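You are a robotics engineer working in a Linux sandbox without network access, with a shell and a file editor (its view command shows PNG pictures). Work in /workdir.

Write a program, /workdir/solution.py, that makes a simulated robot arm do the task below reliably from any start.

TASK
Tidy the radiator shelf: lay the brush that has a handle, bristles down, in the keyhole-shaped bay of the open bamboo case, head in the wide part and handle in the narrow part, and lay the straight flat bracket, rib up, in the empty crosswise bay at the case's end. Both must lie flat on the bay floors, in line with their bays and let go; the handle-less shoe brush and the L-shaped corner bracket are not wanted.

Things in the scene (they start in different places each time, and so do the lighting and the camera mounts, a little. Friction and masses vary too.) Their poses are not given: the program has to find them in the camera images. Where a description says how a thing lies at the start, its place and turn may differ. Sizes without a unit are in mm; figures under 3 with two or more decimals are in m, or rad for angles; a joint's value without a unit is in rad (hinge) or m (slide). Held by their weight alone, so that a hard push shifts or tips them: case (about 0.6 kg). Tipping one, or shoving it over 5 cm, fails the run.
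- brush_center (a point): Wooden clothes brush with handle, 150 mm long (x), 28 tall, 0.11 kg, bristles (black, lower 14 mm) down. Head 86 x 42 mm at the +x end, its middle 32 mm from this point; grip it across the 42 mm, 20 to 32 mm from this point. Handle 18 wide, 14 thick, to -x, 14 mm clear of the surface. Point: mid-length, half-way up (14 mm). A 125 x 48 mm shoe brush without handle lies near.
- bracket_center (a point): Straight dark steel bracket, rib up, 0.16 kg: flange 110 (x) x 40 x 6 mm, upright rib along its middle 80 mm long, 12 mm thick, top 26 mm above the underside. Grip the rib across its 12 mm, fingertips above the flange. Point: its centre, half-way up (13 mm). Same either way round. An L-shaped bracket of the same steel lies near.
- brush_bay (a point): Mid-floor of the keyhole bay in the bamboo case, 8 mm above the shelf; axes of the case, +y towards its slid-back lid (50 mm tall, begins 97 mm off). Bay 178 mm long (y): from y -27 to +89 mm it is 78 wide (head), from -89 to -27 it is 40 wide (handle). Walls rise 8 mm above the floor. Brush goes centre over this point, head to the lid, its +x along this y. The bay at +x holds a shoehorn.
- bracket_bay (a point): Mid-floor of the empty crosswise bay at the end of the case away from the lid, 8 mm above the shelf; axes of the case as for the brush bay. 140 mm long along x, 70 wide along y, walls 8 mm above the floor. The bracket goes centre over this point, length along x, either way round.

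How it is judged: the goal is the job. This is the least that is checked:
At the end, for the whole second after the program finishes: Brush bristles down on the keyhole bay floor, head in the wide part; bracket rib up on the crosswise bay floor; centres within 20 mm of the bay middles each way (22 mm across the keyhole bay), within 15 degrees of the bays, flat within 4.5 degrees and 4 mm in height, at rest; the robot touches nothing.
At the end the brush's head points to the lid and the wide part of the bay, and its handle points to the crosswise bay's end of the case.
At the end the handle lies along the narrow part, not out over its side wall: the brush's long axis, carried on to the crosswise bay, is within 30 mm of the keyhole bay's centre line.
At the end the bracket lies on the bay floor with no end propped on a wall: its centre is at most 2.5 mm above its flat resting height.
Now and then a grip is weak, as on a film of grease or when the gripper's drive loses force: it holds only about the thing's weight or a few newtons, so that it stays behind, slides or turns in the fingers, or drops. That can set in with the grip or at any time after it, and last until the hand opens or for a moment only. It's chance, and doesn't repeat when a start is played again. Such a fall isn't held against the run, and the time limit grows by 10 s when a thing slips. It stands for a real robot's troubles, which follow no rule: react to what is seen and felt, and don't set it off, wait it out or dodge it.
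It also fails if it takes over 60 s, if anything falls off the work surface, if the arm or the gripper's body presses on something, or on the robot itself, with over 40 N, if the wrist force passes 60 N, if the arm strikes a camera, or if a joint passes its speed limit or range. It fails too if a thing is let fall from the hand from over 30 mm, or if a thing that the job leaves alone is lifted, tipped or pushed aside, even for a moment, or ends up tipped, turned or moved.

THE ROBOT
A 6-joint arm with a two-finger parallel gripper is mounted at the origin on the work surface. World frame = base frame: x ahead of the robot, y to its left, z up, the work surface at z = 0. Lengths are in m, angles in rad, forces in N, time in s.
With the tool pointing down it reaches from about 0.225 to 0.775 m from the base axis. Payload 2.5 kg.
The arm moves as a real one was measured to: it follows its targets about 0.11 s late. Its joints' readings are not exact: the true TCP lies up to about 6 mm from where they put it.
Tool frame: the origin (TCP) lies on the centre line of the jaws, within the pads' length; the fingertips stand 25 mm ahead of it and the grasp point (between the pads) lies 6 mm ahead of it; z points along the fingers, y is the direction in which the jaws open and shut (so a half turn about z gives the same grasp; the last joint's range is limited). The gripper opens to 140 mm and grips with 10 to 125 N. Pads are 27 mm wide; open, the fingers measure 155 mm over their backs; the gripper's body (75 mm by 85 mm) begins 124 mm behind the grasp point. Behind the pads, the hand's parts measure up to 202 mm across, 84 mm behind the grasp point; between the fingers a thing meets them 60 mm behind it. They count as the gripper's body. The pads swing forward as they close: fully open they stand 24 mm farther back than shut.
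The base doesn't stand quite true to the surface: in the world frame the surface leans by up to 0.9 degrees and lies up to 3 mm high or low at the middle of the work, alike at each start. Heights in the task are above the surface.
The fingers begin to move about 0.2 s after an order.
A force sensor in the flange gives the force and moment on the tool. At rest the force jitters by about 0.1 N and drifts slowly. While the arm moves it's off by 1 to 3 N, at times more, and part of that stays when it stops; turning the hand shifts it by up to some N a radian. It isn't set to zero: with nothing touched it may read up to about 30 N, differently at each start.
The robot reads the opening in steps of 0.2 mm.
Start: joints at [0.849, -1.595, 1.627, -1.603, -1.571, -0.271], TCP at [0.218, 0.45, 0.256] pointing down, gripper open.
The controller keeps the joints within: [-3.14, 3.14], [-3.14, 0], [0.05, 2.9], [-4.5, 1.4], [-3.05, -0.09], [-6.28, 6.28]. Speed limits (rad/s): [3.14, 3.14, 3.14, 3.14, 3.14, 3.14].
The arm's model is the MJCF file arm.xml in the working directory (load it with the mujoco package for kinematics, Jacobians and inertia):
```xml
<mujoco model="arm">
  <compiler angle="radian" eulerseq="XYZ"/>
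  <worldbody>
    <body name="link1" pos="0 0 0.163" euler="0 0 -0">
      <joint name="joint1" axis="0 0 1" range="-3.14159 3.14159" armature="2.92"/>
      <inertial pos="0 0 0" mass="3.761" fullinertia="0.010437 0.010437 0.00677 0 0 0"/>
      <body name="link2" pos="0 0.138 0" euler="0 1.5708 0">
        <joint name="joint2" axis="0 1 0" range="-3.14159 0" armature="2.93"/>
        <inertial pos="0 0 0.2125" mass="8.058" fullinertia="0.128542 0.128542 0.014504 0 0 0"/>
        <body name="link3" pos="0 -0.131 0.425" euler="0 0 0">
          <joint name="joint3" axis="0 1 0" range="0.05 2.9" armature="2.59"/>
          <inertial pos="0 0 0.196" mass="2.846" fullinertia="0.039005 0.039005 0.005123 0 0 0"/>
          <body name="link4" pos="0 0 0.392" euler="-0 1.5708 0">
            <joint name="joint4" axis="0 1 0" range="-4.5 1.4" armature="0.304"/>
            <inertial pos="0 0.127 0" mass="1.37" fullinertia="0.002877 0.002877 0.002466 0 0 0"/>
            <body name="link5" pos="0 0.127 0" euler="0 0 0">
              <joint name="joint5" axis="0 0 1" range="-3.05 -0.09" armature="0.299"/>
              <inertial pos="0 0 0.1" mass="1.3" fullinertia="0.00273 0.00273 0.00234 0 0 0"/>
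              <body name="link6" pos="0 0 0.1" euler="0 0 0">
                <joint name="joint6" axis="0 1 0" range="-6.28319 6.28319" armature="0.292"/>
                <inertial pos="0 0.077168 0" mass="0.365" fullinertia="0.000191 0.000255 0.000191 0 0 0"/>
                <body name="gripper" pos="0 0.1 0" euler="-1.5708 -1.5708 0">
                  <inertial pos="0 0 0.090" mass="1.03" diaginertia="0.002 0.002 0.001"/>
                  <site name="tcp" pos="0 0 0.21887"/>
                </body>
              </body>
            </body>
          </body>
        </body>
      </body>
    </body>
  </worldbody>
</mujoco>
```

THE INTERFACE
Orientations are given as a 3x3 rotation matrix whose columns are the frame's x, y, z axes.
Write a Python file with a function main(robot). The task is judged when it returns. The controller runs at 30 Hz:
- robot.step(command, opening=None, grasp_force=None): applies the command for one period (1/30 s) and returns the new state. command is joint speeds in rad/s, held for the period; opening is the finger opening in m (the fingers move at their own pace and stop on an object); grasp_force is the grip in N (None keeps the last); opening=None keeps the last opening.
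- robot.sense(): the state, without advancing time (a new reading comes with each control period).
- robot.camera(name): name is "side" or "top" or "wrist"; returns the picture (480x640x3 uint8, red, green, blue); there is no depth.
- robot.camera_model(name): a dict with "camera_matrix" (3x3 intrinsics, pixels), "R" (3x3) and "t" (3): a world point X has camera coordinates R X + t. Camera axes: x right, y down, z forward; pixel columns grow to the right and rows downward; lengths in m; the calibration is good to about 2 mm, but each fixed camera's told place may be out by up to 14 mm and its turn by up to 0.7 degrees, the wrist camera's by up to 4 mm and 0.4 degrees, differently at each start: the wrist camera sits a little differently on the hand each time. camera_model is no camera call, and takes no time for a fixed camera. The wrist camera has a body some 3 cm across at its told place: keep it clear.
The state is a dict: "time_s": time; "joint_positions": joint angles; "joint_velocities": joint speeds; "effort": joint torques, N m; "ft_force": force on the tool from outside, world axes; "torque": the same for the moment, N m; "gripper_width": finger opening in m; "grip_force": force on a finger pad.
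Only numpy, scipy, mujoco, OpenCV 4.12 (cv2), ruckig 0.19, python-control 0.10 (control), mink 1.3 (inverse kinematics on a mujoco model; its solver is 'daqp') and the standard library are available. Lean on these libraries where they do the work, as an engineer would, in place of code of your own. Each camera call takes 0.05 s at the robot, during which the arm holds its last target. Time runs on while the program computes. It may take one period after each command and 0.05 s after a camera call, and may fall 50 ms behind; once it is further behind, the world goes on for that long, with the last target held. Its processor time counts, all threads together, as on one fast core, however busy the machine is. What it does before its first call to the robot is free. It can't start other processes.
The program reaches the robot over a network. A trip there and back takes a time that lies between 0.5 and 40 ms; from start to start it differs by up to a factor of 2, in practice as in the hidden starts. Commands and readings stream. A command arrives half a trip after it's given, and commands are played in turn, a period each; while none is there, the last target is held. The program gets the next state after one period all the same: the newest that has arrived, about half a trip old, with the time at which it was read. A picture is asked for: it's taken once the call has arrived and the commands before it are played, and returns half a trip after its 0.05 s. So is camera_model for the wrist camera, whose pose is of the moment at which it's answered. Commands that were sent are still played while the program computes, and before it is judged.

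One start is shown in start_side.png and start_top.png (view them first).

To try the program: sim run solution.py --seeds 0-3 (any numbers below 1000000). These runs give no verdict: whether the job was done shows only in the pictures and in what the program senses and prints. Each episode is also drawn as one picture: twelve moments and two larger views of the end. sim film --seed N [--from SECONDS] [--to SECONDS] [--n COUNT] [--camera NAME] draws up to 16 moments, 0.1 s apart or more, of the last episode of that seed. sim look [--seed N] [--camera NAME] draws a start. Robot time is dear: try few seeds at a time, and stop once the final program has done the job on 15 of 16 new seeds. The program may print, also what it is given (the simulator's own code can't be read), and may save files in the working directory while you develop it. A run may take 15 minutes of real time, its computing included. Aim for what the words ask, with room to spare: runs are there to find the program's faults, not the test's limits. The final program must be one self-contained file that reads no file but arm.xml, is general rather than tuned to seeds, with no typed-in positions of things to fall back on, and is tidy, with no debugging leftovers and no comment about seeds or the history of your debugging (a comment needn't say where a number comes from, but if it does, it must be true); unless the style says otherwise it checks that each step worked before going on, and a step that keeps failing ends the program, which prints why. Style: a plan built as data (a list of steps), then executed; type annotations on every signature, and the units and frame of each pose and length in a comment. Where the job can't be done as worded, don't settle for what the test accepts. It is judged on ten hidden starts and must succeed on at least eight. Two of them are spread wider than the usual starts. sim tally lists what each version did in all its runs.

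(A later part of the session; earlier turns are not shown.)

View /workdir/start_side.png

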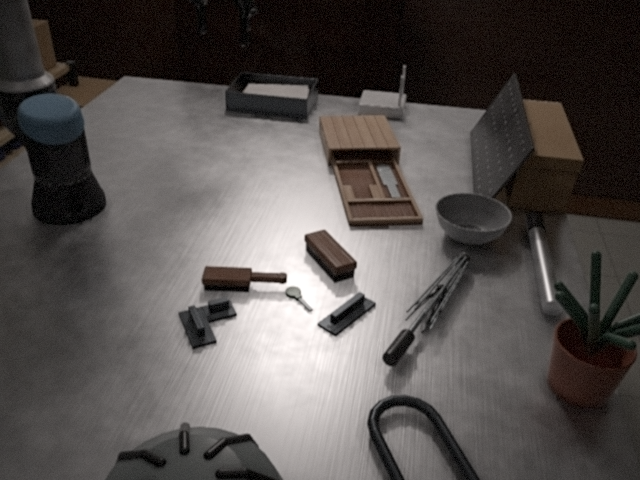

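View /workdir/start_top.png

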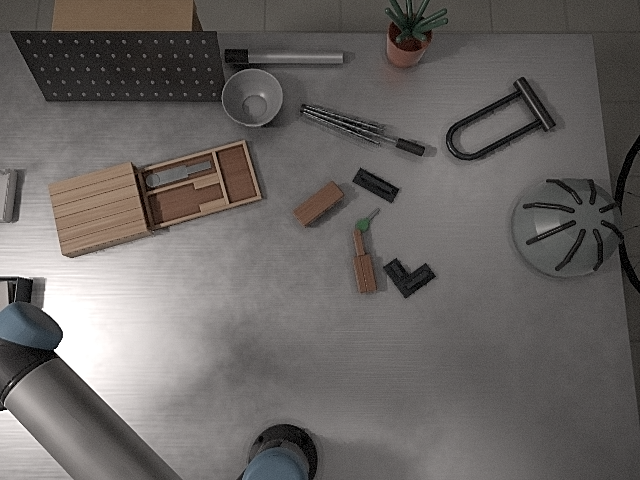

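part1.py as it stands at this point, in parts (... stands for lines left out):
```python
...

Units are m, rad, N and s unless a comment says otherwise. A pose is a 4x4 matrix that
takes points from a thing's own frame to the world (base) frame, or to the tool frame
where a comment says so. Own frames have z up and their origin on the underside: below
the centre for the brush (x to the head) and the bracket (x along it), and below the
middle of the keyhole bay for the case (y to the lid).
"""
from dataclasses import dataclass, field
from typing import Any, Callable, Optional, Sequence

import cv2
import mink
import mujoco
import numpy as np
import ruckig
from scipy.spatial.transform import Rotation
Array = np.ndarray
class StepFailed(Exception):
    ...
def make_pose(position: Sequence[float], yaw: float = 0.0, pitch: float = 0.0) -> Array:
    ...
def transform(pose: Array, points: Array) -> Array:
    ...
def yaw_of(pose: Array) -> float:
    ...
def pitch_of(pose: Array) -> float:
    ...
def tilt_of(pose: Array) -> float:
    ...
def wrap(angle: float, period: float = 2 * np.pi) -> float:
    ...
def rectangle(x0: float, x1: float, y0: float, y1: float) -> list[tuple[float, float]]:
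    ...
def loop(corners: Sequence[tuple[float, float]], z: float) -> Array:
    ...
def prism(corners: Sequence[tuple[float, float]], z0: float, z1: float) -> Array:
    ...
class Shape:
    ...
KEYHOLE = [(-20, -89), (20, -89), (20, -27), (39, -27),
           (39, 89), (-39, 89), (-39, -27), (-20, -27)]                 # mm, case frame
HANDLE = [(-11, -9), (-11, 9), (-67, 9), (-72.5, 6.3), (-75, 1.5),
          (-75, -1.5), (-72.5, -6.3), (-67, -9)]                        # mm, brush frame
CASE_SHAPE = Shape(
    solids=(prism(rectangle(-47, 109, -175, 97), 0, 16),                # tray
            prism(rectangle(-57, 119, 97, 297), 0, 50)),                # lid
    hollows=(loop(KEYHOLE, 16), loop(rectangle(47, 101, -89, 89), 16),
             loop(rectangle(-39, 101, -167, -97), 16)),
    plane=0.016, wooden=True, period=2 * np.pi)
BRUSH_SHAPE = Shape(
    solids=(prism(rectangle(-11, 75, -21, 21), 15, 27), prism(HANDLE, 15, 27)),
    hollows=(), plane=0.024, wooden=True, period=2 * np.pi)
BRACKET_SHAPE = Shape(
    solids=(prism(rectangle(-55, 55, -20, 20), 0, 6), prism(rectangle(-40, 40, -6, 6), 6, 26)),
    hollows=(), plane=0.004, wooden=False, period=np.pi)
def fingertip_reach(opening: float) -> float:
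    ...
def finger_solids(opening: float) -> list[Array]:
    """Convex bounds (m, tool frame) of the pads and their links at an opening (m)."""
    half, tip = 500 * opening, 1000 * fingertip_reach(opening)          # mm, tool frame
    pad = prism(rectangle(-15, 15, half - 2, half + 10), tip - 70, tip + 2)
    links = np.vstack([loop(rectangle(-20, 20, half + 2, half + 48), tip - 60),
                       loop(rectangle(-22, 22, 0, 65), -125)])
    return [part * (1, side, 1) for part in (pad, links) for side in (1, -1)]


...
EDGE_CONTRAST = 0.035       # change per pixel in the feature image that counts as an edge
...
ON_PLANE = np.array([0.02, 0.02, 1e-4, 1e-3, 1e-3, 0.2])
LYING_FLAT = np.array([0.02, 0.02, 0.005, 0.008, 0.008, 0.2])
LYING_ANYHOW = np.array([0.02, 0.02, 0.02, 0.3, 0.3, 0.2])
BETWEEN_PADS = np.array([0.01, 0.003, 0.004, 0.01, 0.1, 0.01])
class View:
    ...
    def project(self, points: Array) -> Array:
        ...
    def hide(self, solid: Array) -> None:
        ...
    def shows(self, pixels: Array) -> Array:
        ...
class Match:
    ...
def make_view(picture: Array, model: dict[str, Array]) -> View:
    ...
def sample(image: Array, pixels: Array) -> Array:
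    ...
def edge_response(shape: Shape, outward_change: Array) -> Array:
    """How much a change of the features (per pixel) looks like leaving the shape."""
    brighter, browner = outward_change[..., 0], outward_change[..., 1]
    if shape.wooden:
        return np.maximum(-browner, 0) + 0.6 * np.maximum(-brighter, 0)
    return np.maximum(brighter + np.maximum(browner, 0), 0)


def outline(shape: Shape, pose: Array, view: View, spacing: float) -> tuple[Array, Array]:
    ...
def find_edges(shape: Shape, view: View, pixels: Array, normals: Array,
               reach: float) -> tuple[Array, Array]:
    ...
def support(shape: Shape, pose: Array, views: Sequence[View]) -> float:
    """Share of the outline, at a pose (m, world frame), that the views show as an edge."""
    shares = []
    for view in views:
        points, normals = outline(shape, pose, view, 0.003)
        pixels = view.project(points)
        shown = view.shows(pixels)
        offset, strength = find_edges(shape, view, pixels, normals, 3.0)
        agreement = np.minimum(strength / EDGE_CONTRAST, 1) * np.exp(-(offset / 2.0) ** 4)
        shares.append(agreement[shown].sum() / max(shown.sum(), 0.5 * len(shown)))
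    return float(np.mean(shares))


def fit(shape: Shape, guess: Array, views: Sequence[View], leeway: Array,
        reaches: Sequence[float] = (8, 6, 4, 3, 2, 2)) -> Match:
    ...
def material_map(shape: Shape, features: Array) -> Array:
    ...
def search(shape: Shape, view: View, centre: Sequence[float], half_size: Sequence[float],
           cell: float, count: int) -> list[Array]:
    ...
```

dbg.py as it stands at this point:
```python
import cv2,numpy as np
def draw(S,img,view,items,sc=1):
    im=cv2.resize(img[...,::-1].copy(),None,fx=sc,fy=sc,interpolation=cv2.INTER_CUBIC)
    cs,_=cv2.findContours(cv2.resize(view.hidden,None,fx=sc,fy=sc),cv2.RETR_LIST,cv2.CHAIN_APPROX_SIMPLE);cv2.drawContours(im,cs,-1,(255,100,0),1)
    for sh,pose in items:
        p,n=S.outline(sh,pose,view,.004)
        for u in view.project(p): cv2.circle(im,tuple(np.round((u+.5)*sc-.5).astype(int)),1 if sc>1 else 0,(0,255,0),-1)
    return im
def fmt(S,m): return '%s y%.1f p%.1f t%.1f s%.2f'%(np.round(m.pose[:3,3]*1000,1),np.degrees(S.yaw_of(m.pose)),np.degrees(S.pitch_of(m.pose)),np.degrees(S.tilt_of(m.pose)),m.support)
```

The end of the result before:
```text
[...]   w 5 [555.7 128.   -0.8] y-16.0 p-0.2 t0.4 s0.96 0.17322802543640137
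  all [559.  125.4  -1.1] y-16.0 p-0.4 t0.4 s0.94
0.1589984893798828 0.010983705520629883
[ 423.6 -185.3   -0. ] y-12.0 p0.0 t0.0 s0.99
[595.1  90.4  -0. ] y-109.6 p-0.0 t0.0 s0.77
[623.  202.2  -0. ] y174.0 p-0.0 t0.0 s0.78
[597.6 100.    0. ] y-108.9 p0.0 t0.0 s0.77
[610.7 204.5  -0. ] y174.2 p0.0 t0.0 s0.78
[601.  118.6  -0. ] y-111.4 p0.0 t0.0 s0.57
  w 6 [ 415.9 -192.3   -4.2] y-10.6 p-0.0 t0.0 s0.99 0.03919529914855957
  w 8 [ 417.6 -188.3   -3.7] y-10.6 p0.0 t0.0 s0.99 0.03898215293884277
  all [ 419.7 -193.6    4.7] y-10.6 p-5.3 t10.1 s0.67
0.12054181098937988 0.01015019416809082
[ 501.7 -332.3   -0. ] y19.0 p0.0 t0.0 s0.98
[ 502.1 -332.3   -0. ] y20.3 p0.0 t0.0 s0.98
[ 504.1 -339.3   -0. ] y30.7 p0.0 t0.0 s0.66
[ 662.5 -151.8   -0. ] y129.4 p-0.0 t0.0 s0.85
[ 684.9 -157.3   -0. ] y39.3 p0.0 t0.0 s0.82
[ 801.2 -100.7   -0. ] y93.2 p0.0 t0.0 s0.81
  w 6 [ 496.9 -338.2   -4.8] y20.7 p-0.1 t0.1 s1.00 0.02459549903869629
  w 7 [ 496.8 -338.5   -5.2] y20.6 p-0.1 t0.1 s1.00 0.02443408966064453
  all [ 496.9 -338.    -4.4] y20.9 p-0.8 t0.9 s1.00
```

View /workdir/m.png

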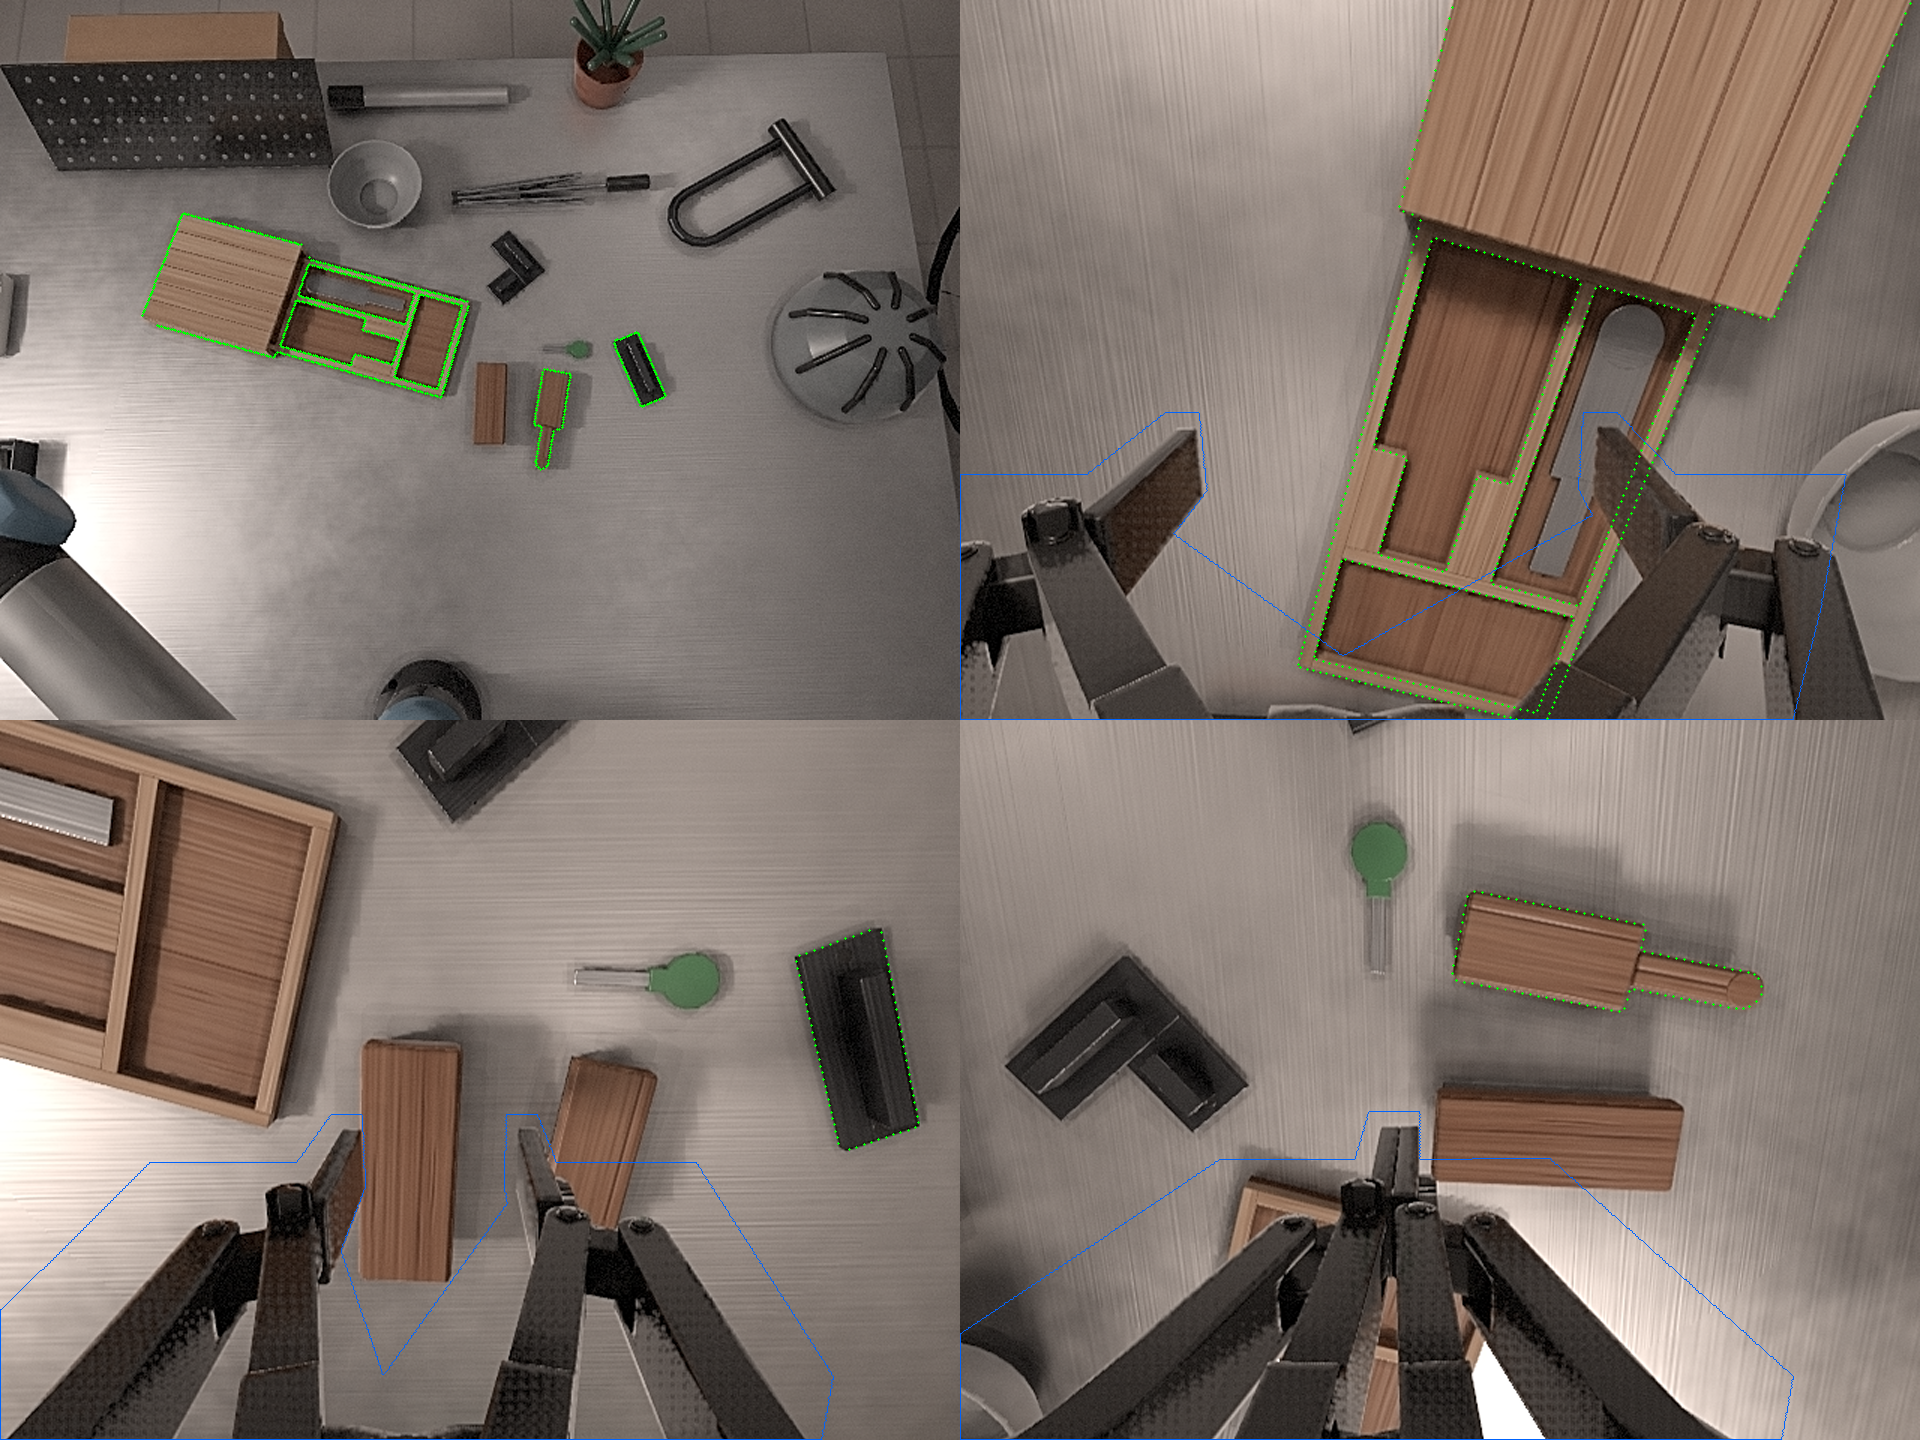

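```bash
cd /workdir; python - <<'E'
s=open('part1.py').read()
s=s.replace("""loop(rectangle(-20, 20, half + 2, half + 48), tip - 60),
                       loop(rectangle(-22, 22, 0, 65), -125)])""","""loop(rectangle(-16, 16, half + 4, half + 46), tip - 62),
                       loop(rectangle(-19, 19, 8, 62), -125)])""")
s=s.replace("return np.maximum(brighter + np.maximum(browner, 0), 0)","return 0.6 * np.maximum(brighter + np.maximum(browner, 0), 0)")
s=s.replace("""        agreement = np.minimum(strength / EDGE_CONTRAST, 1) * np.exp(-(offset / 2.0) ** 4)
""","""        distance = np.linalg.norm(pose[:3, 3] - view.pose[:3, 3])
        tolerance = 0.6 + 0.001 * view.matrix[0, 0] / distance          # pixels
        agreement = np.minimum(strength / EDGE_CONTRAST, 1) * np.exp(-(offset / tolerance) ** 4)
""")
s+='''

def find(shape: Shape, view: View, centre: Sequence[float], half_size: float) -> Match:
    """Best match in a close view within half_size (m) of a centre (m, world x and y)."""
    cell = 0.0025 if shape.hollows else 0.002
    guesses = search(shape, view, centre, (half_size, half_size), cell, 5)
    return max((fit_resting(shape, guess, [view]) for guess in guesses), key=by_support)


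def fit_resting(shape: Shape, guess: Array, views: Sequence[View]) -> Match:
    """Fit from a guess (m, world frame): lying flat, unless tilted agrees clearly better."""
    flat = fit(shape, make_pose(guess[:3, 3], yaw_of(guess)), views, LYING_FLAT)
    tilted = max((fit(shape, start, views, LYING_ANYHOW) for start in (guess, flat.pose)),
                 key=by_support)
    return tilted if tilted.support > flat.support + 0.05 else flat


def by_support(match: Match) -> float:
    """Key for ranking matches."""
    return match.support


# ---------------------------------------------------------------- the arm

PERIOD = 1 / 30                             # s
JOINT_SPEED = 2.6                           # rad/s, the most that is commanded
POINT_DOWN = np.diag([1.0, -1, -1, 1])      # the tool's pose in a frame that has z up


class Arm:
    """Straight moves of the hand between stations. A station is the TCP's x, y, z
    (m, world frame) and the yaw and pitch (rad, world frame) of the tool's x axis."""

    def __init__(self, robot: Any) -> None:
        self.kinematics = mink.Configuration(mujoco.MjModel.from_xml_path("arm.xml"))
        self.task = mink.FrameTask("tcp", "site", position_cost=1.0, orientation_cost=1.0)
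        self.robot = robot
        self.state = robot.sense()
        self.joints = np.array(self.state["joint_positions"])       # rad, as commanded
        hand = self.hand()
        self.station = np.r_[hand[:3, 3], yaw_of(hand), pitch_of(hand)]     # as commanded
        self.opening = WIDE_OPEN                                    # m, as commanded

    def hand(self) -> Array:
        """The tool's pose (m, world frame) by the joints' readings."""
        self.kinematics.update(np.array(self.state["joint_positions"]))
        return self.kinematics.get_transform_frame_to_world("tcp", "site").as_matrix()

    def width(self) -> float:
        """The opening (m) as read."""
        return float(self.state["gripper_width"])

    def step(self, speeds: Array) -> None:
        """Apply joint speeds (rad/s) for one period."""
        self.state = self.robot.step(speeds, self.opening, GRIP_FORCE)
        self.joints += speeds * PERIOD

    def follow(self) -> None:
        """Drive for one period towards the commanded station."""
        pose = make_pose(self.station[:3], *self.station[3:]) @ POINT_DOWN
        self.task.set_target(mink.SE3.from_matrix(pose))
        self.kinematics.update(self.joints)
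        for _ in range(2):
            change = mink.solve_ik(self.kinematics, [self.task], 1.0, "daqp", damping=1e-6)
            self.kinematics.integrate_inplace(change, 1.0)
        speeds = (self.kinematics.q - self.joints) / PERIOD
        self.step(speeds / max(1.0, np.abs(speeds).max() / JOINT_SPEED))

    def rest(self, seconds: float) -> Array:
        """Stand still; returns the force (N, world frame) read at the end of it."""
        forces = []
        for _ in range(round(seconds / PERIOD)):
            self.follow()
            forces.append(self.state["ft_force"])
        return np.mean(forces[-3:], axis=0)

    def station_at(self, position: Sequence[float], yaw: float, pitch: float = 0.0) -> Array:
        """Station (m and rad, world frame) by the shortest turn that the last joint allows."""
        yaw = self.station[3] + wrap(yaw - self.station[3])
        return np.r_[position, yaw if abs(yaw) < 1.5 * np.pi else wrap(yaw), pitch]

    def move(self, goal: Array, speed: float = 0.35,
             stop: Optional[Callable[[], bool]] = None) -> bool:
        """Go to a station at up to `speed` (m/s). If stop() turns true on the way, go
        back to where it did, and return True."""
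        planner = ruckig.Ruckig(5, PERIOD)
        request, result = ruckig.InputParameter(5), ruckig.OutputParameter(5)
        request.current_position, request.target_position = list(self.station), list(goal)
        request.max_velocity = [speed] * 3 + [1.8, 0.8]
        request.max_acceleration = [1.2] * 3 + [6.0, 3.0]
        request.max_jerk = [10.0] * 3 + [50.0, 25.0]
        request.synchronization = ruckig.Synchronization.Phase
        stopped, moving = False, True
        while moving:
            moving = planner.update(request, result) == ruckig.Result.Working
            result.pass_to_input(request)
            self.station = np.array(result.new_position)
            self.follow()
            if stop and not stopped and stop():
                stopped = moving = True
                request.target_position = [*self.hand()[:3, 3], *self.station[3:]]
                request.max_jerk = [60.0] * 5
        return stopped

    def at_height(self, z: float) -> Array:
        """The present station at another height (m, world frame)."""
        return np.r_[self.station[:2], z, self.station[3:]]

    def lower(self, z: float, speed: float, force: float) -> bool:
        """Sink to a height (m, world frame) at `speed` (m/s); True if the hand was
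        stopped by something pushing back with `force` (N)."""
        unloaded = self.rest(0.2)[2]

        def touching() -> bool:
            return bool(self.state["ft_force"][2] - unloaded > force)

        return self.move(self.at_height(z), speed, touching)

    def set_fingers(self, opening: float) -> None:
        """Order an opening (m) and wait until the fingers have stopped."""
        self.opening = opening
        self.rest(0.3)
        for _ in range(15):
            before = self.width()
            self.rest(0.1)
            if abs(self.width() - before) < 0.0005:
                break

    def look(self, mount_error: Array) -> View:
        """Wrist view at rest, corrected for the camera's offset (m, tool frame) from its
        told place."""
        self.rest(0.3)
        view = make_view(self.robot.camera("wrist"), self.robot.camera_model("wrist"))
        hand = self.hand()
        view.pose[:3, 3] += hand[:3, :3] @ mount_error
        for solid in finger_solids(self.width()):
            view.hide(transform(hand, solid))
        return view


# ---------------------------------------------------------------- the job

SHELF_CENTRE, SHELF_HALF_SIZE = (0.48, 0.0), (0.32, 0.6)    # m, world x and y: area searched
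REACH = (0.225, 0.8)        # m from the base axis
BAY_FLOOR = 0.008           # m, case frame
LOOK_HEIGHT = 0.13          # m, world frame: the TCP's height for a first look
CLOSE_LOOK_HEIGHT = 0.09    # m: the TCP above a thing's underside for a close look
CARRY_CLEARANCE = 0.065     # m, world frame: the height of a carried thing's underside
SEEN = 0.8                  # outline support that identifies a thing on the shelf
SEEN_ON_CASE = 0.6          # the same against the case's wood


@dataclass(frozen=True, eq=False)
class Item:
    """A thing to put away, and where it goes."""
    name: str
    shape: Shape
    grip: tuple[float, float, float]    # m, own frame: the point between the fingertips
    width: float                        # m, between the pads
    bay: Array                          # pose (m, case frame) when put away
    slack: tuple[float, float]          # m, along and across: accepted offset of either end
    half_length: float                  # m


BRUSH = Item("brush", BRUSH_SHAPE, grip=(0.023, 0, 0.012), width=0.042,
             bay=make_pose((0, 0, BAY_FLOOR), np.pi / 2), slack=(0.011, 0.010), half_length=0.075)
BRACKET = Item("bracket", BRACKET_SHAPE, grip=(0, 0, 0.011), width=0.012,
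               bay=make_pose((0.031, -0.132, BAY_FLOOR)), slack=(0.011, 0.012), half_length=0.055)


@dataclass
class Job:
    """What is known so far. Poses are in m, world frame, unless marked."""
    arm: Arm
    home: Array                                                     # station clear of the top view
    case: Array = field(default_factory=lambda: np.eye(4))
    mount_error: Array = field(default_factory=lambda: np.zeros(3))  # m, tool frame
    leads: dict[Item, list[Array]] = field(default_factory=dict)    # poses worth a look, best first
    poses: dict[Item, Array] = field(default_factory=dict)          # as last measured
    held: Array = field(default_factory=lambda: np.eye(4))          # gripped thing, m, tool frame

    def look(self) -> View:
        """Wrist view from where the hand is."""
        return self.arm.look(self.mount_error)

    def look_from(self, position: Sequence[float], yaw: float) -> View:
        """Wrist view with the open hand at a position and yaw (m and rad, world frame)."""
        self.arm.opening = WIDE_OPEN
        self.arm.move(self.arm.station_at(position, yaw))
        return self.look()

    def top_view(self) -> View:
        """View from the top camera, with the arm out of its way."""
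        self.arm.move(self.home)
        self.arm.rest(0.1)
        return make_view(self.arm.robot.camera("top"), self.arm.robot.camera_model("top"))

    def convincing(self, match: Match) -> bool:
        """Whether a match is good enough, for the background it has, to be the thing."""
        x, y, _ = transform(np.linalg.inv(self.case), match.pose[:3, 3])
        corners = np.vstack(CASE_SHAPE.solids)[:, :2].astype(np.float32)
        on_case = cv2.pointPolygonTest(cv2.convexHull(corners), (x, y), True) > -0.01
        return match.support > (SEEN_ON_CASE if on_case else SEEN)

    def holds(self, item: Item) -> bool:
        """Whether the fingers are shut on something as wide as the item."""
        return self.arm.opening == 0 and abs(self.arm.width() - item.width) < 0.005

    def hand_yaw(self, item: Item, pose: Array) -> float:
        """Tool yaw (rad, world frame) for the item at a pose (m, world frame): the camera
        is over the brush's handle, or over the bracket's handier end."""
        now = self.arm.station[3]
        return now + wrap(yaw_of(pose) + np.pi - now, item.shape.period)


def leads_from_top(shape: Shape, view: View) -> list[Array]:
    """Distinct poses (m, world frame) within reach that resemble the shape, best first."""
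    cell = 0.004 if shape.hollows else 0.003
    matches = [fit(shape, guess, [view], ON_PLANE, (3, 2, 2))
               for guess in search(shape, view, SHELF_CENTRE, SHELF_HALF_SIZE, cell, 10)]
    leads: list[Array] = []
    for match in sorted(matches, key=by_support, reverse=True):
        place = match.pose[:2, 3]
        if (match.support > 0.5 and REACH[0] < np.linalg.norm(place) < REACH[1]
                and all(np.linalg.norm(place - lead[:2, 3]) > 0.06 for lead in leads)):
            leads.append(match.pose)
    return leads[:3]


def refit_case(job: Job, views: Sequence[View]) -> None:
    """Bring the case's pose up to date, if the views show it well enough."""
    match = fit(CASE_SHAPE, job.case, views, LYING_FLAT)
    if match.support > SEEN_ON_CASE:
        job.case = match.pose


def fit_held(job: Job, item: Item, view: View) -> Optional[Array]:
    """The gripped item's pose (m, tool frame), or None if the view doesn't show it."""
    hand = job.arm.hand()
    best = fit(item.shape, hand @ job.held, [view], BETWEEN_PADS)
    if best.support < 0.9:
        unpivot = make_pose(np.negative(item.grip))
        swings = [make_pose(item.grip, 0, pitch) @ unpivot for pitch in (-0.6, -0.3, 0.3, 0.6)]
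        swung = max((fit(item.shape, hand @ job.held @ swing, [view], BETWEEN_PADS)
                     for swing in swings), key=by_support)
        if swung.support > best.support + 0.1:
            best = swung
    return np.linalg.inv(hand) @ best.pose if best.support > SEEN_ON_CASE else None


def move_holding(job: Job, item: Item, goal: Array, speed: float) -> None:
    """Take the item to a station at `speed` (m/s); if it is lost, note where."""
    lost = job.arm.move(goal, speed, lambda: not job.holds(item))
    job.leads[item] = [job.arm.hand() @ job.held]
    if lost:
        raise StepFailed("it slipped out of the fingers")


def withdraw(job: Job) -> None:
    """Open the fingers just clear of what is between them, and rise."""
    arm = job.arm
    if arm.opening == 0:
        arm.set_fingers(min(arm.width() + 0.012, WIDE_OPEN))
    arm.move(arm.at_height(max(arm.station[2], CLOSE_LOOK_HEIGHT + BAY_FLOOR)), 0.2)


def survey(job: Job) -> None:
    """Find the case and the items roughly with the top camera."""
    view = job.top_view()
    cases = leads_from_top(CASE_SHAPE, view)
    if not cases:
        raise StepFailed("the top camera doesn't show the case")
    job.case = cases[0]
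    job.leads = {item: leads_from_top(item.shape, view) for item in (BRUSH, BRACKET)}


def measure_case(job: Job) -> None:
    """Measure the case at two turns of the hand. What it seems to move by between them
    gives the wrist camera's offset from its told place."""
    job.mount_error = np.zeros(3)
    above = np.r_[transform(job.case, np.array([0.02, -0.03, 0]))[:2], LOOK_HEIGHT]
    poses, hands = [], []
    for turn in (1.1, -1.1):        # rad from the case's x axis
        view = job.look_from(above, yaw_of(job.case) + turn)
        match = find(CASE_SHAPE, view, job.case[:2, 3], 0.04)
        if match.support < SEEN_ON_CASE:
            raise StepFailed("the wrist camera doesn't show the case")
        poses.append(match.pose)
        hands.append(job.arm.hand()[:2, :2])
    error = np.linalg.solve(hands[0] - hands[1], poses[1][:2, 3] - poses[0][:2, 3])
    if np.linalg.norm(error) > 0.012:
        raise StepFailed("the two views of the case disagree")
    job.mount_error = np.r_[error, 0]
    job.case = make_pose(np.r_[hands[1] @ error, 0]) @ poses[1]


def locate(job: Job, item: Item) -> None:
    """Identify the item with the wrist camera and measure it from two viewpoints."""
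    if not job.leads[item]:
        job.leads[item] = leads_from_top(item.shape, job.top_view())
    while job.leads[item]:
        lead = job.leads[item].pop(0)
        view = job.look_from(np.r_[lead[:2, 3], LOOK_HEIGHT], job.hand_yaw(item, lead))
        match = find(item.shape, view, lead[:2, 3], 0.11)
        if job.convincing(match):
            match = fit_resting(item.shape, match.pose, close_views(job, item, match.pose))
            if job.convincing(match):
                job.poses[item], job.leads[item] = match.pose, [match.pose]
                return
    raise StepFailed("the wrist camera doesn't show it lying the right way up")


def close_views(job: Job, item: Item, pose: Array) -> list[View]:
    """Wrist views from either side of the item, thought to be at a pose (m, world frame)."""
    yaw = job.hand_yaw(item, pose)
    above = make_pose(pose[:3, 3] + (0, 0, CLOSE_LOOK_HEIGHT), yaw)
    return [job.look_from(transform(above, np.array([-0.02, side, 0])), yaw)
            for side in (0.04, -0.015)]


def grip(job: Job, item: Item) -> None:
    """Straddle the item and shut the fingers on it."""
    arm, pose = job.arm, job.poses[item]
    yaw = job.hand_yaw(item, pose)
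    pitch = np.clip(pitch_of(pose), -MAX_PITCH, MAX_PITCH) * np.cos(yaw - yaw_of(pose))
    fingertips = make_pose(transform(pose, np.array(item.grip)), yaw, pitch)
    tcp = transform(fingertips, np.array([0, 0, fingertip_reach(item.width)]))
    arm.opening = item.width + 0.016
    arm.move(arm.station_at(tcp + (0, 0, 0.05), yaw, pitch))
    arm.set_fingers(arm.opening)
    arm.move(arm.at_height(tcp[2] + 0.025))
    if arm.lower(tcp[2], 0.03, 6.0):
        if arm.station[2] > tcp[2] + 0.008:
            raise StepFailed("the fingers met something on the way down")
        arm.move(arm.at_height(arm.station[2] + 0.002))
    arm.set_fingers(0.0)
    job.held = np.linalg.inv(arm.hand()) @ pose
    if not job.holds(item):
        raise StepFailed(f"the fingers shut to {1000 * arm.width():.0f} mm")


def lift(job: Job, item: Item) -> None:
    """Raise the item and see that it has come along as it was gripped."""
    height = CARRY_CLEARANCE + item.grip[2] + fingertip_reach(item.width)
    move_holding(job, item, job.arm.at_height(max(height, job.arm.station[2] + 0.03)), 0.12)
    held = fit_held(job, item, job.look())
    if held is not None:
        shift = np.linalg.inv(job.held) @ held
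        job.held = held
        if abs(pitch_of(shift)) > 0.2 or shift[2, 3] < -0.008:
            raise StepFailed("it slid or turned in the fingers")


def station_over_bay(job: Job, item: Item, clearance: float) -> Array:
    """The station that holds the item level, `clearance` (m) above its bay's floor."""
    bay = job.case @ item.bay
    yaw = job.hand_yaw(item, bay)
    target = make_pose(bay[:3, 3] + (0, 0, clearance), yaw + np.pi)
    ideal = target @ np.linalg.inv(job.held)
    pitch = float(np.clip(pitch_of(ideal), -MAX_PITCH, MAX_PITCH))
    offset = (make_pose((0, 0, 0), yaw, pitch) @ POINT_DOWN @ job.held)[:3, 3]
    return job.arm.station_at(target[:3, 3] - offset, yaw, pitch)


def carry(job: Job, item: Item) -> None:
    """Take the item over its bay, and there measure it and the case in one picture."""
    goal = station_over_bay(job, item, CARRY_CLEARANCE - BAY_FLOOR)
    goal[2] = max(goal[2], job.arm.station[2])
    move_holding(job, item, goal, 0.25)
    view = job.look()
    held = fit_held(job, item, view)
    if held is not None:
        job.held = held
    for solid in item.shape.solids:
        view.hide(transform(job.arm.hand() @ job.held, solid))
    refit_case(job, [view])


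def lay(job: Job, item: Item) -> None:
    """Lower the item until the bay's floor is felt, and let go."""
    arm = job.arm
    move_holding(job, item, station_over_bay(job, item, 0.025), 0.15)
    floor = station_over_bay(job, item, 0.0)[2]
    landed = arm.lower(floor + 0.006, 0.03, 8.0) or arm.lower(floor - 0.007, 0.01, 5.0)
    kept = job.holds(item)
    withdraw(job)
    if not (landed and kept):
        print(f"{item.name}: no firm landing was felt; the inspection will tell")


def inspect(job: Job, item: Item) -> None:
    """See that the item lies flat on the floor of its bay, clear of the walls."""
    views = close_views(job, item, job.case @ item.bay)
    refit_case(job, views)
    bay = job.case @ item.bay
    match = fit_resting(item.shape, bay, views)
    if match.support < SEEN:
        found = find(item.shape, views[-1], bay[:2, 3], 0.04)
        match = max(match, fit_resting(item.shape, found.pose, views), key=by_support)
    job.leads[item] = [bay]
    if not job.convincing(match):
        raise StepFailed("it isn't seen in its bay")
    offset = np.linalg.inv(bay) @ match.pose
    along, across, up = offset[:3, 3]
    turn = wrap(yaw_of(offset), item.shape.period)
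    report = (f"{1000 * along:.1f} mm along, {1000 * across:.1f} mm across, {1000 * up:.1f} mm up, "
              f"turned {np.degrees(turn):.1f} deg, tilted {np.degrees(tilt_of(offset)):.1f} deg")
    if (abs(along) > item.slack[0] or abs(across) + item.half_length * abs(turn) > item.slack[1]
            or abs(up) > 0.006 or tilt_of(offset) > 0.1):
        raise StepFailed(f"it lies off its place: {report}")
    print(f"{item.name} is in its bay: {report}")


def free_hand(job: Job, item: Item) -> None:
    """After a failure: set down whatever is still in the fingers, open them and rise."""
    arm = job.arm
    if arm.opening == 0:
        arm.set_fingers(0.0)
        if arm.width() > 0.003:
            lowest = min(job.poses[item][2, 3], job.case[2, 3]) + fingertip_reach(0.0) + 0.006
            arm.lower(min(lowest, arm.station[2]), 0.03, 6.0)
    withdraw(job)


# ---------------------------------------------------------------- the plan

MAX_FAILURES = 4    # of any one step


@dataclass(frozen=True, eq=False)
class Step:
    """An action, and the steps that prepare another try when it fails."""
    name: str
    action: Callable[[Job], None]
    recovery: tuple["Step", ...] = ()


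def steps_for(item: Item) -> list[Step]:
    """Steps that put one item away; after a failure the hand is freed and they start over."""
    reset = Step(f"free the hand of the {item.name}", partial(free_hand, item=item))
    steps: list[Step] = []
    for action in (locate, grip, lift, carry, lay, inspect):
        steps.append(Step(f"{action.__name__} the {item.name}", partial(action, item=item),
                          recovery=(reset, *steps)))
    return steps


def build_plan() -> list[Step]:
    """The brush goes first, so that nothing is carried over a filled bay."""
    overview = Step("survey the shelf", survey)
    brush, bracket = steps_for(BRUSH), steps_for(BRACKET)
    return [overview, Step("measure the case", measure_case, recovery=(overview,)),
            *brush, *bracket, brush[-1]]


def execute(plan: Sequence[Step], job: Job) -> None:
    """Run the steps in turn, ending early if one keeps failing."""
    pending = list(plan)
    failures: Counter[Step] = Counter()
    while pending:
        step = pending.pop(0)
        try:
            step.action(job)
        except StepFailed as reason:
            failures[step] += 1
            print(f"{job.arm.state['time_s']:.1f} s: '{step.name}' failed: {reason}")
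            if failures[step] >= MAX_FAILURES:
                print(f"Giving up: '{step.name}' failed {MAX_FAILURES} times.")
                return
            pending[:0] = [*step.recovery, step]
    print("The brush and the bracket are put away.")


def main(robot: Any) -> None:
    """Tidy the shelf."""
    cv2.setNumThreads(1)
    arm = Arm(robot)
    execute(build_plan(), Job(arm, home=arm.station.copy()))
'''
s=s.replace("from dataclasses import dataclass, field\n","from collections import Counter\nfrom dataclasses import dataclass, field\nfrom functools import partial\n")
s=s.replace("POINT_DOWN = np","""WIDE_OPEN = 0.14                            # m
GRIP_FORCE = 30.0                           # N
MAX_PITCH = 0.45                            # rad, the most that the hand leans
POINT_DOWN = np""")
open('solution.py','w').write(s)
E
cat > tail.py <<'E'


# ---- development recorder
import pickle as _p, zlib as _z
_main=main; _log=[]; _mv=make_view; _cur=['']; _job=[]
def _f(m): return '%s y%.1f p%.1f t%.1f s%.2f'%(np.round(m.pose[:3,3]*1000,1),np.degrees(yaw_of(m.pose)),np.degrees(pitch_of(m.pose)),np.degrees(tilt_of(m.pose)),m.support)
_txt=[]
def _say(*a): _txt.append(' '.join(map(str,a)))
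def make_view(p,m):
    v=_mv(p,m); v.rec=dict(img=p,cam=m,pose=v.pose,hidden=v.hidden,step=_cur[0],fits={},t=_job[0].arm.state['time_s'],hand=_job[0].arm.hand(),held=_job[0].held,case=_job[0].case); _log.append(v.rec); return v
_fit=fit
def fit(shape,guess,views,*a):
    m=_fit(shape,guess,views,*a); n={CASE_SHAPE:'CASE',BRUSH_SHAPE:'BRUSH',BRACKET_SHAPE:'BRACKET'}.get(shape,'X')
    for v in views:
        if n not in v.rec['fits'] or m.support>v.rec['fits'][n][1]+.05: v.rec['fits'][n]=(m.pose,m.support)
    return m
_fh=fit_held
def fit_held(job,item,view):
    h=_fh(job,item,view); _say('   held shift',None if h is None else _f(Match(np.linalg.inv(job.held)@h,view.rec['fits'][item.name.upper()][1])),'w',job.arm.width(),'F',round(job.arm.state['grip_force'],1)); return h
_cv=Job.convincing
def _c(self,m): r=_cv(self,m); _say('   match',_f(m),r); return r
Job.convincing=_c
_lo=Arm.lower
def _l(self,z,*a): r=_lo(self,z,*a); _say('   lower',a,r,'left mm',round(1000*(self.station[2]-z),1)); return r
Arm.lower=_l
_tr=[];_st=Arm.step
def _s(self,v): _st(self,v); s=self.state; _tr.append([s['time_s'],*s['ft_force'],s['gripper_width'],s['grip_force'],*self.station])
Arm.step=_s
_Step=Step
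def Step(name,action,recovery=()):
    def a(job):
        _job[:]=[job];_cur[0]=name;_say('%.1f'%job.arm.state['time_s'],name);action(job)
        if name.startswith('measure'):_say('   mount',np.round(job.mount_error*1000,1),_f(Match(job.case,_log[-1]['fits']['CASE'][1])))
    return _Step(name,a,recovery)
def main(robot):
    np.set_printoptions(suppress=True)
    try:_main(robot)
    finally:
        k='%08x'%_z.crc32(np.round(_log[0]['cam']['t'],4).tobytes());print('rec',k)
        open('d/%s.txt'%k,'w').write('\n'.join(_txt)+'\n')
        _p.dump((_log,np.array(_tr)),open('d/%s.pkl'%k,'wb'))
E
cat > go.sh <<'E'
cat solution.py tail.py $2 > dev.py; sim run dev.py --seeds $1 > out.txt 2>&1
python - <<'P'
import re,shutil
for l in open('out.txt'):
    m=re.match(r'seed (\d+):',l)
    if m:s=m[1]
    m=re.match(r'\s+rec (\w+)',l)
    if m:
        for e in('pkl','txt'):shutil.move(f'd/{m[1]}.{e}',f'd/s{s}.{e}')
    elif 'printed:' not in l: print(l.replace("(forces smoothed over 0.04 s; joint_speed as a share of its limit)",""),end='')
P
E
cat > show.py <<'E'
import sys,pickle,solution as S
from dbg import *
L,_=pickle.load(open(f'd/s{sys.argv[1]}.pkl','rb'));I=[]
idx=[int(a) for a in sys.argv[2:]] or range(len(L))
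for i in idx:
    r=L[i];v=S.make_view(r['img'],r['cam']);v.pose=r['pose'];v.hidden=r['hidden']
    im=draw(S,r['img'],v,[(getattr(S,n+'_SHAPE'),f[0]) for n,f in r['fits'].items() if n!='X'])
    cv2.putText(im,'%d %.1f %s '%(i,r['t'],r['step'])+' '.join('%.2f'%f[1] for f in r['fits'].values()),(5,22),0,.7,(0,255,255),2)
    I.append(im if len(idx)<=9 else cv2.resize(im,(480,360),interpolation=cv2.INTER_AREA))
n=min(3,len(I)) if len(I)<=9 else 4
while len(I)%n:I.append(I[0]*0)
cv2.imwrite('m.png',np.vstack([np.hstack(I[i:i+n]) for i in range(0,len(I),n)]))
E
sh go.sh 0-1; cat d/s0.txt d/s1.txt; python show.py 1
```

View /workdir/m.png

```text
seed 0: ran (40.88 s, 2.12 s of it while the program computed)
  peaks : {'wrist_N': 11.1, 'joint_speed': 0.57}
    brush is in its bay: 1.6 mm along, -0.3 mm across, 0.1 mm up, turned 0.2 deg, tilted 0.9 deg
    bracket is in its bay: -0.0 mm along, -0.3 mm across, -1.1 mm up, turned 0.5 deg, tilted 0.7 deg
    brush is in its bay: 1.6 mm along, -0.3 mm across, 0.5 mm up, turned 0.3 deg, tilted 0.9 deg
    The brush and the bracket are put away.
seed 1: ran (3.93 s, 1.88 s of it while the program computed)
  peaks : {'wrist_N': 0.03, 'joint_speed': 0.0}
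    0.1 s: 'survey the shelf' failed: the top camera doesn't show the case
    0.8 s: 'survey the shelf' failed: the top camera doesn't show the case
    1.5 s: 'survey the shelf' failed: the top camera doesn't show the case
    2.1 s: 'survey the shelf' failed: the top camera doesn't show the case
    Giving up: 'survey the shelf' failed 4 times.
seed 0 drawn, picture: /workdir/pics/film_7_0.png
seed 1 drawn, picture: /workdir/pics/film_7_1.png
2 run
0.0 survey the shelf
0.1 measure the case
   mount [ 2.8 -1.4  0. ] [556.1 126.5  -2. ] y-16.0 p-0.2 t0.2 s0.93
5.3 locate the brush
   match [ 417.9 -190.2   -4.3] y-10.5 p0.0 t0.1 s0.98 True
   match [ 417.4 -189.9   -5.2] y-10.7 p-0.0 t0.1 s0.95 True
9.6 grip the brush
   lower (0.03, 6.0) False left mm 0.0
12.4 lift the brush
   held shift [ 0.1  0.6 -0.5] y0.3 p-1.6 t1.6 s0.96 w 0.040530000000000004 F 30.8
13.5 carry the brush
   held shift [-1.5 -0.3  3.5] y0.1 p3.3 t3.3 s0.82 w 0.040530000000000004 F 30.8
15.6 lay the brush
   lower (0.03, 8.0) False left mm 0.0
   lower (0.01, 5.0) True left mm 7.4
19.2 inspect the brush
   match [557.  128.4   6.6] y74.2 p-0.0 t0.1 s0.95 True
21.0 locate the bracket
   match [ 496.2 -336.7   -4.9] y20.8 p-0.1 t0.1 s0.99 True
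   match [ 495.7 -336.3   -4.9] y20.9 p-0.1 t0.1 s0.96 True
25.1 grip the bracket
   lower (0.03, 6.0) False left mm 0.0
28.0 lift the bracket
   held shift [ 1.1 -0.1 -2.6] y0.2 p-1.9 t1.9 s1.00 w 0.010229 F 31.4
29.2 carry the bracket
   held shift [-0.2  0.4  2.1] y0.2 p1.4 t1.4 s1.00 w 0.010229 F 31.4
31.2 lay the bracket
   lower (0.03, 8.0) False left mm 0.0
   lower (0.01, 5.0) True left mm 5.1
35.0 inspect the bracket
   match [546.8  -9.1   4.9] y-15.5 p-0.1 t0.1 s0.99 True
36.8 inspect the brush
   match [557.  128.4   6.9] y74.2 p0.0 t0.0 s0.97 True
0.0 survey the shelf
0.1 survey the shelf
0.8 survey the shelf
1.5 survey the shelf
```

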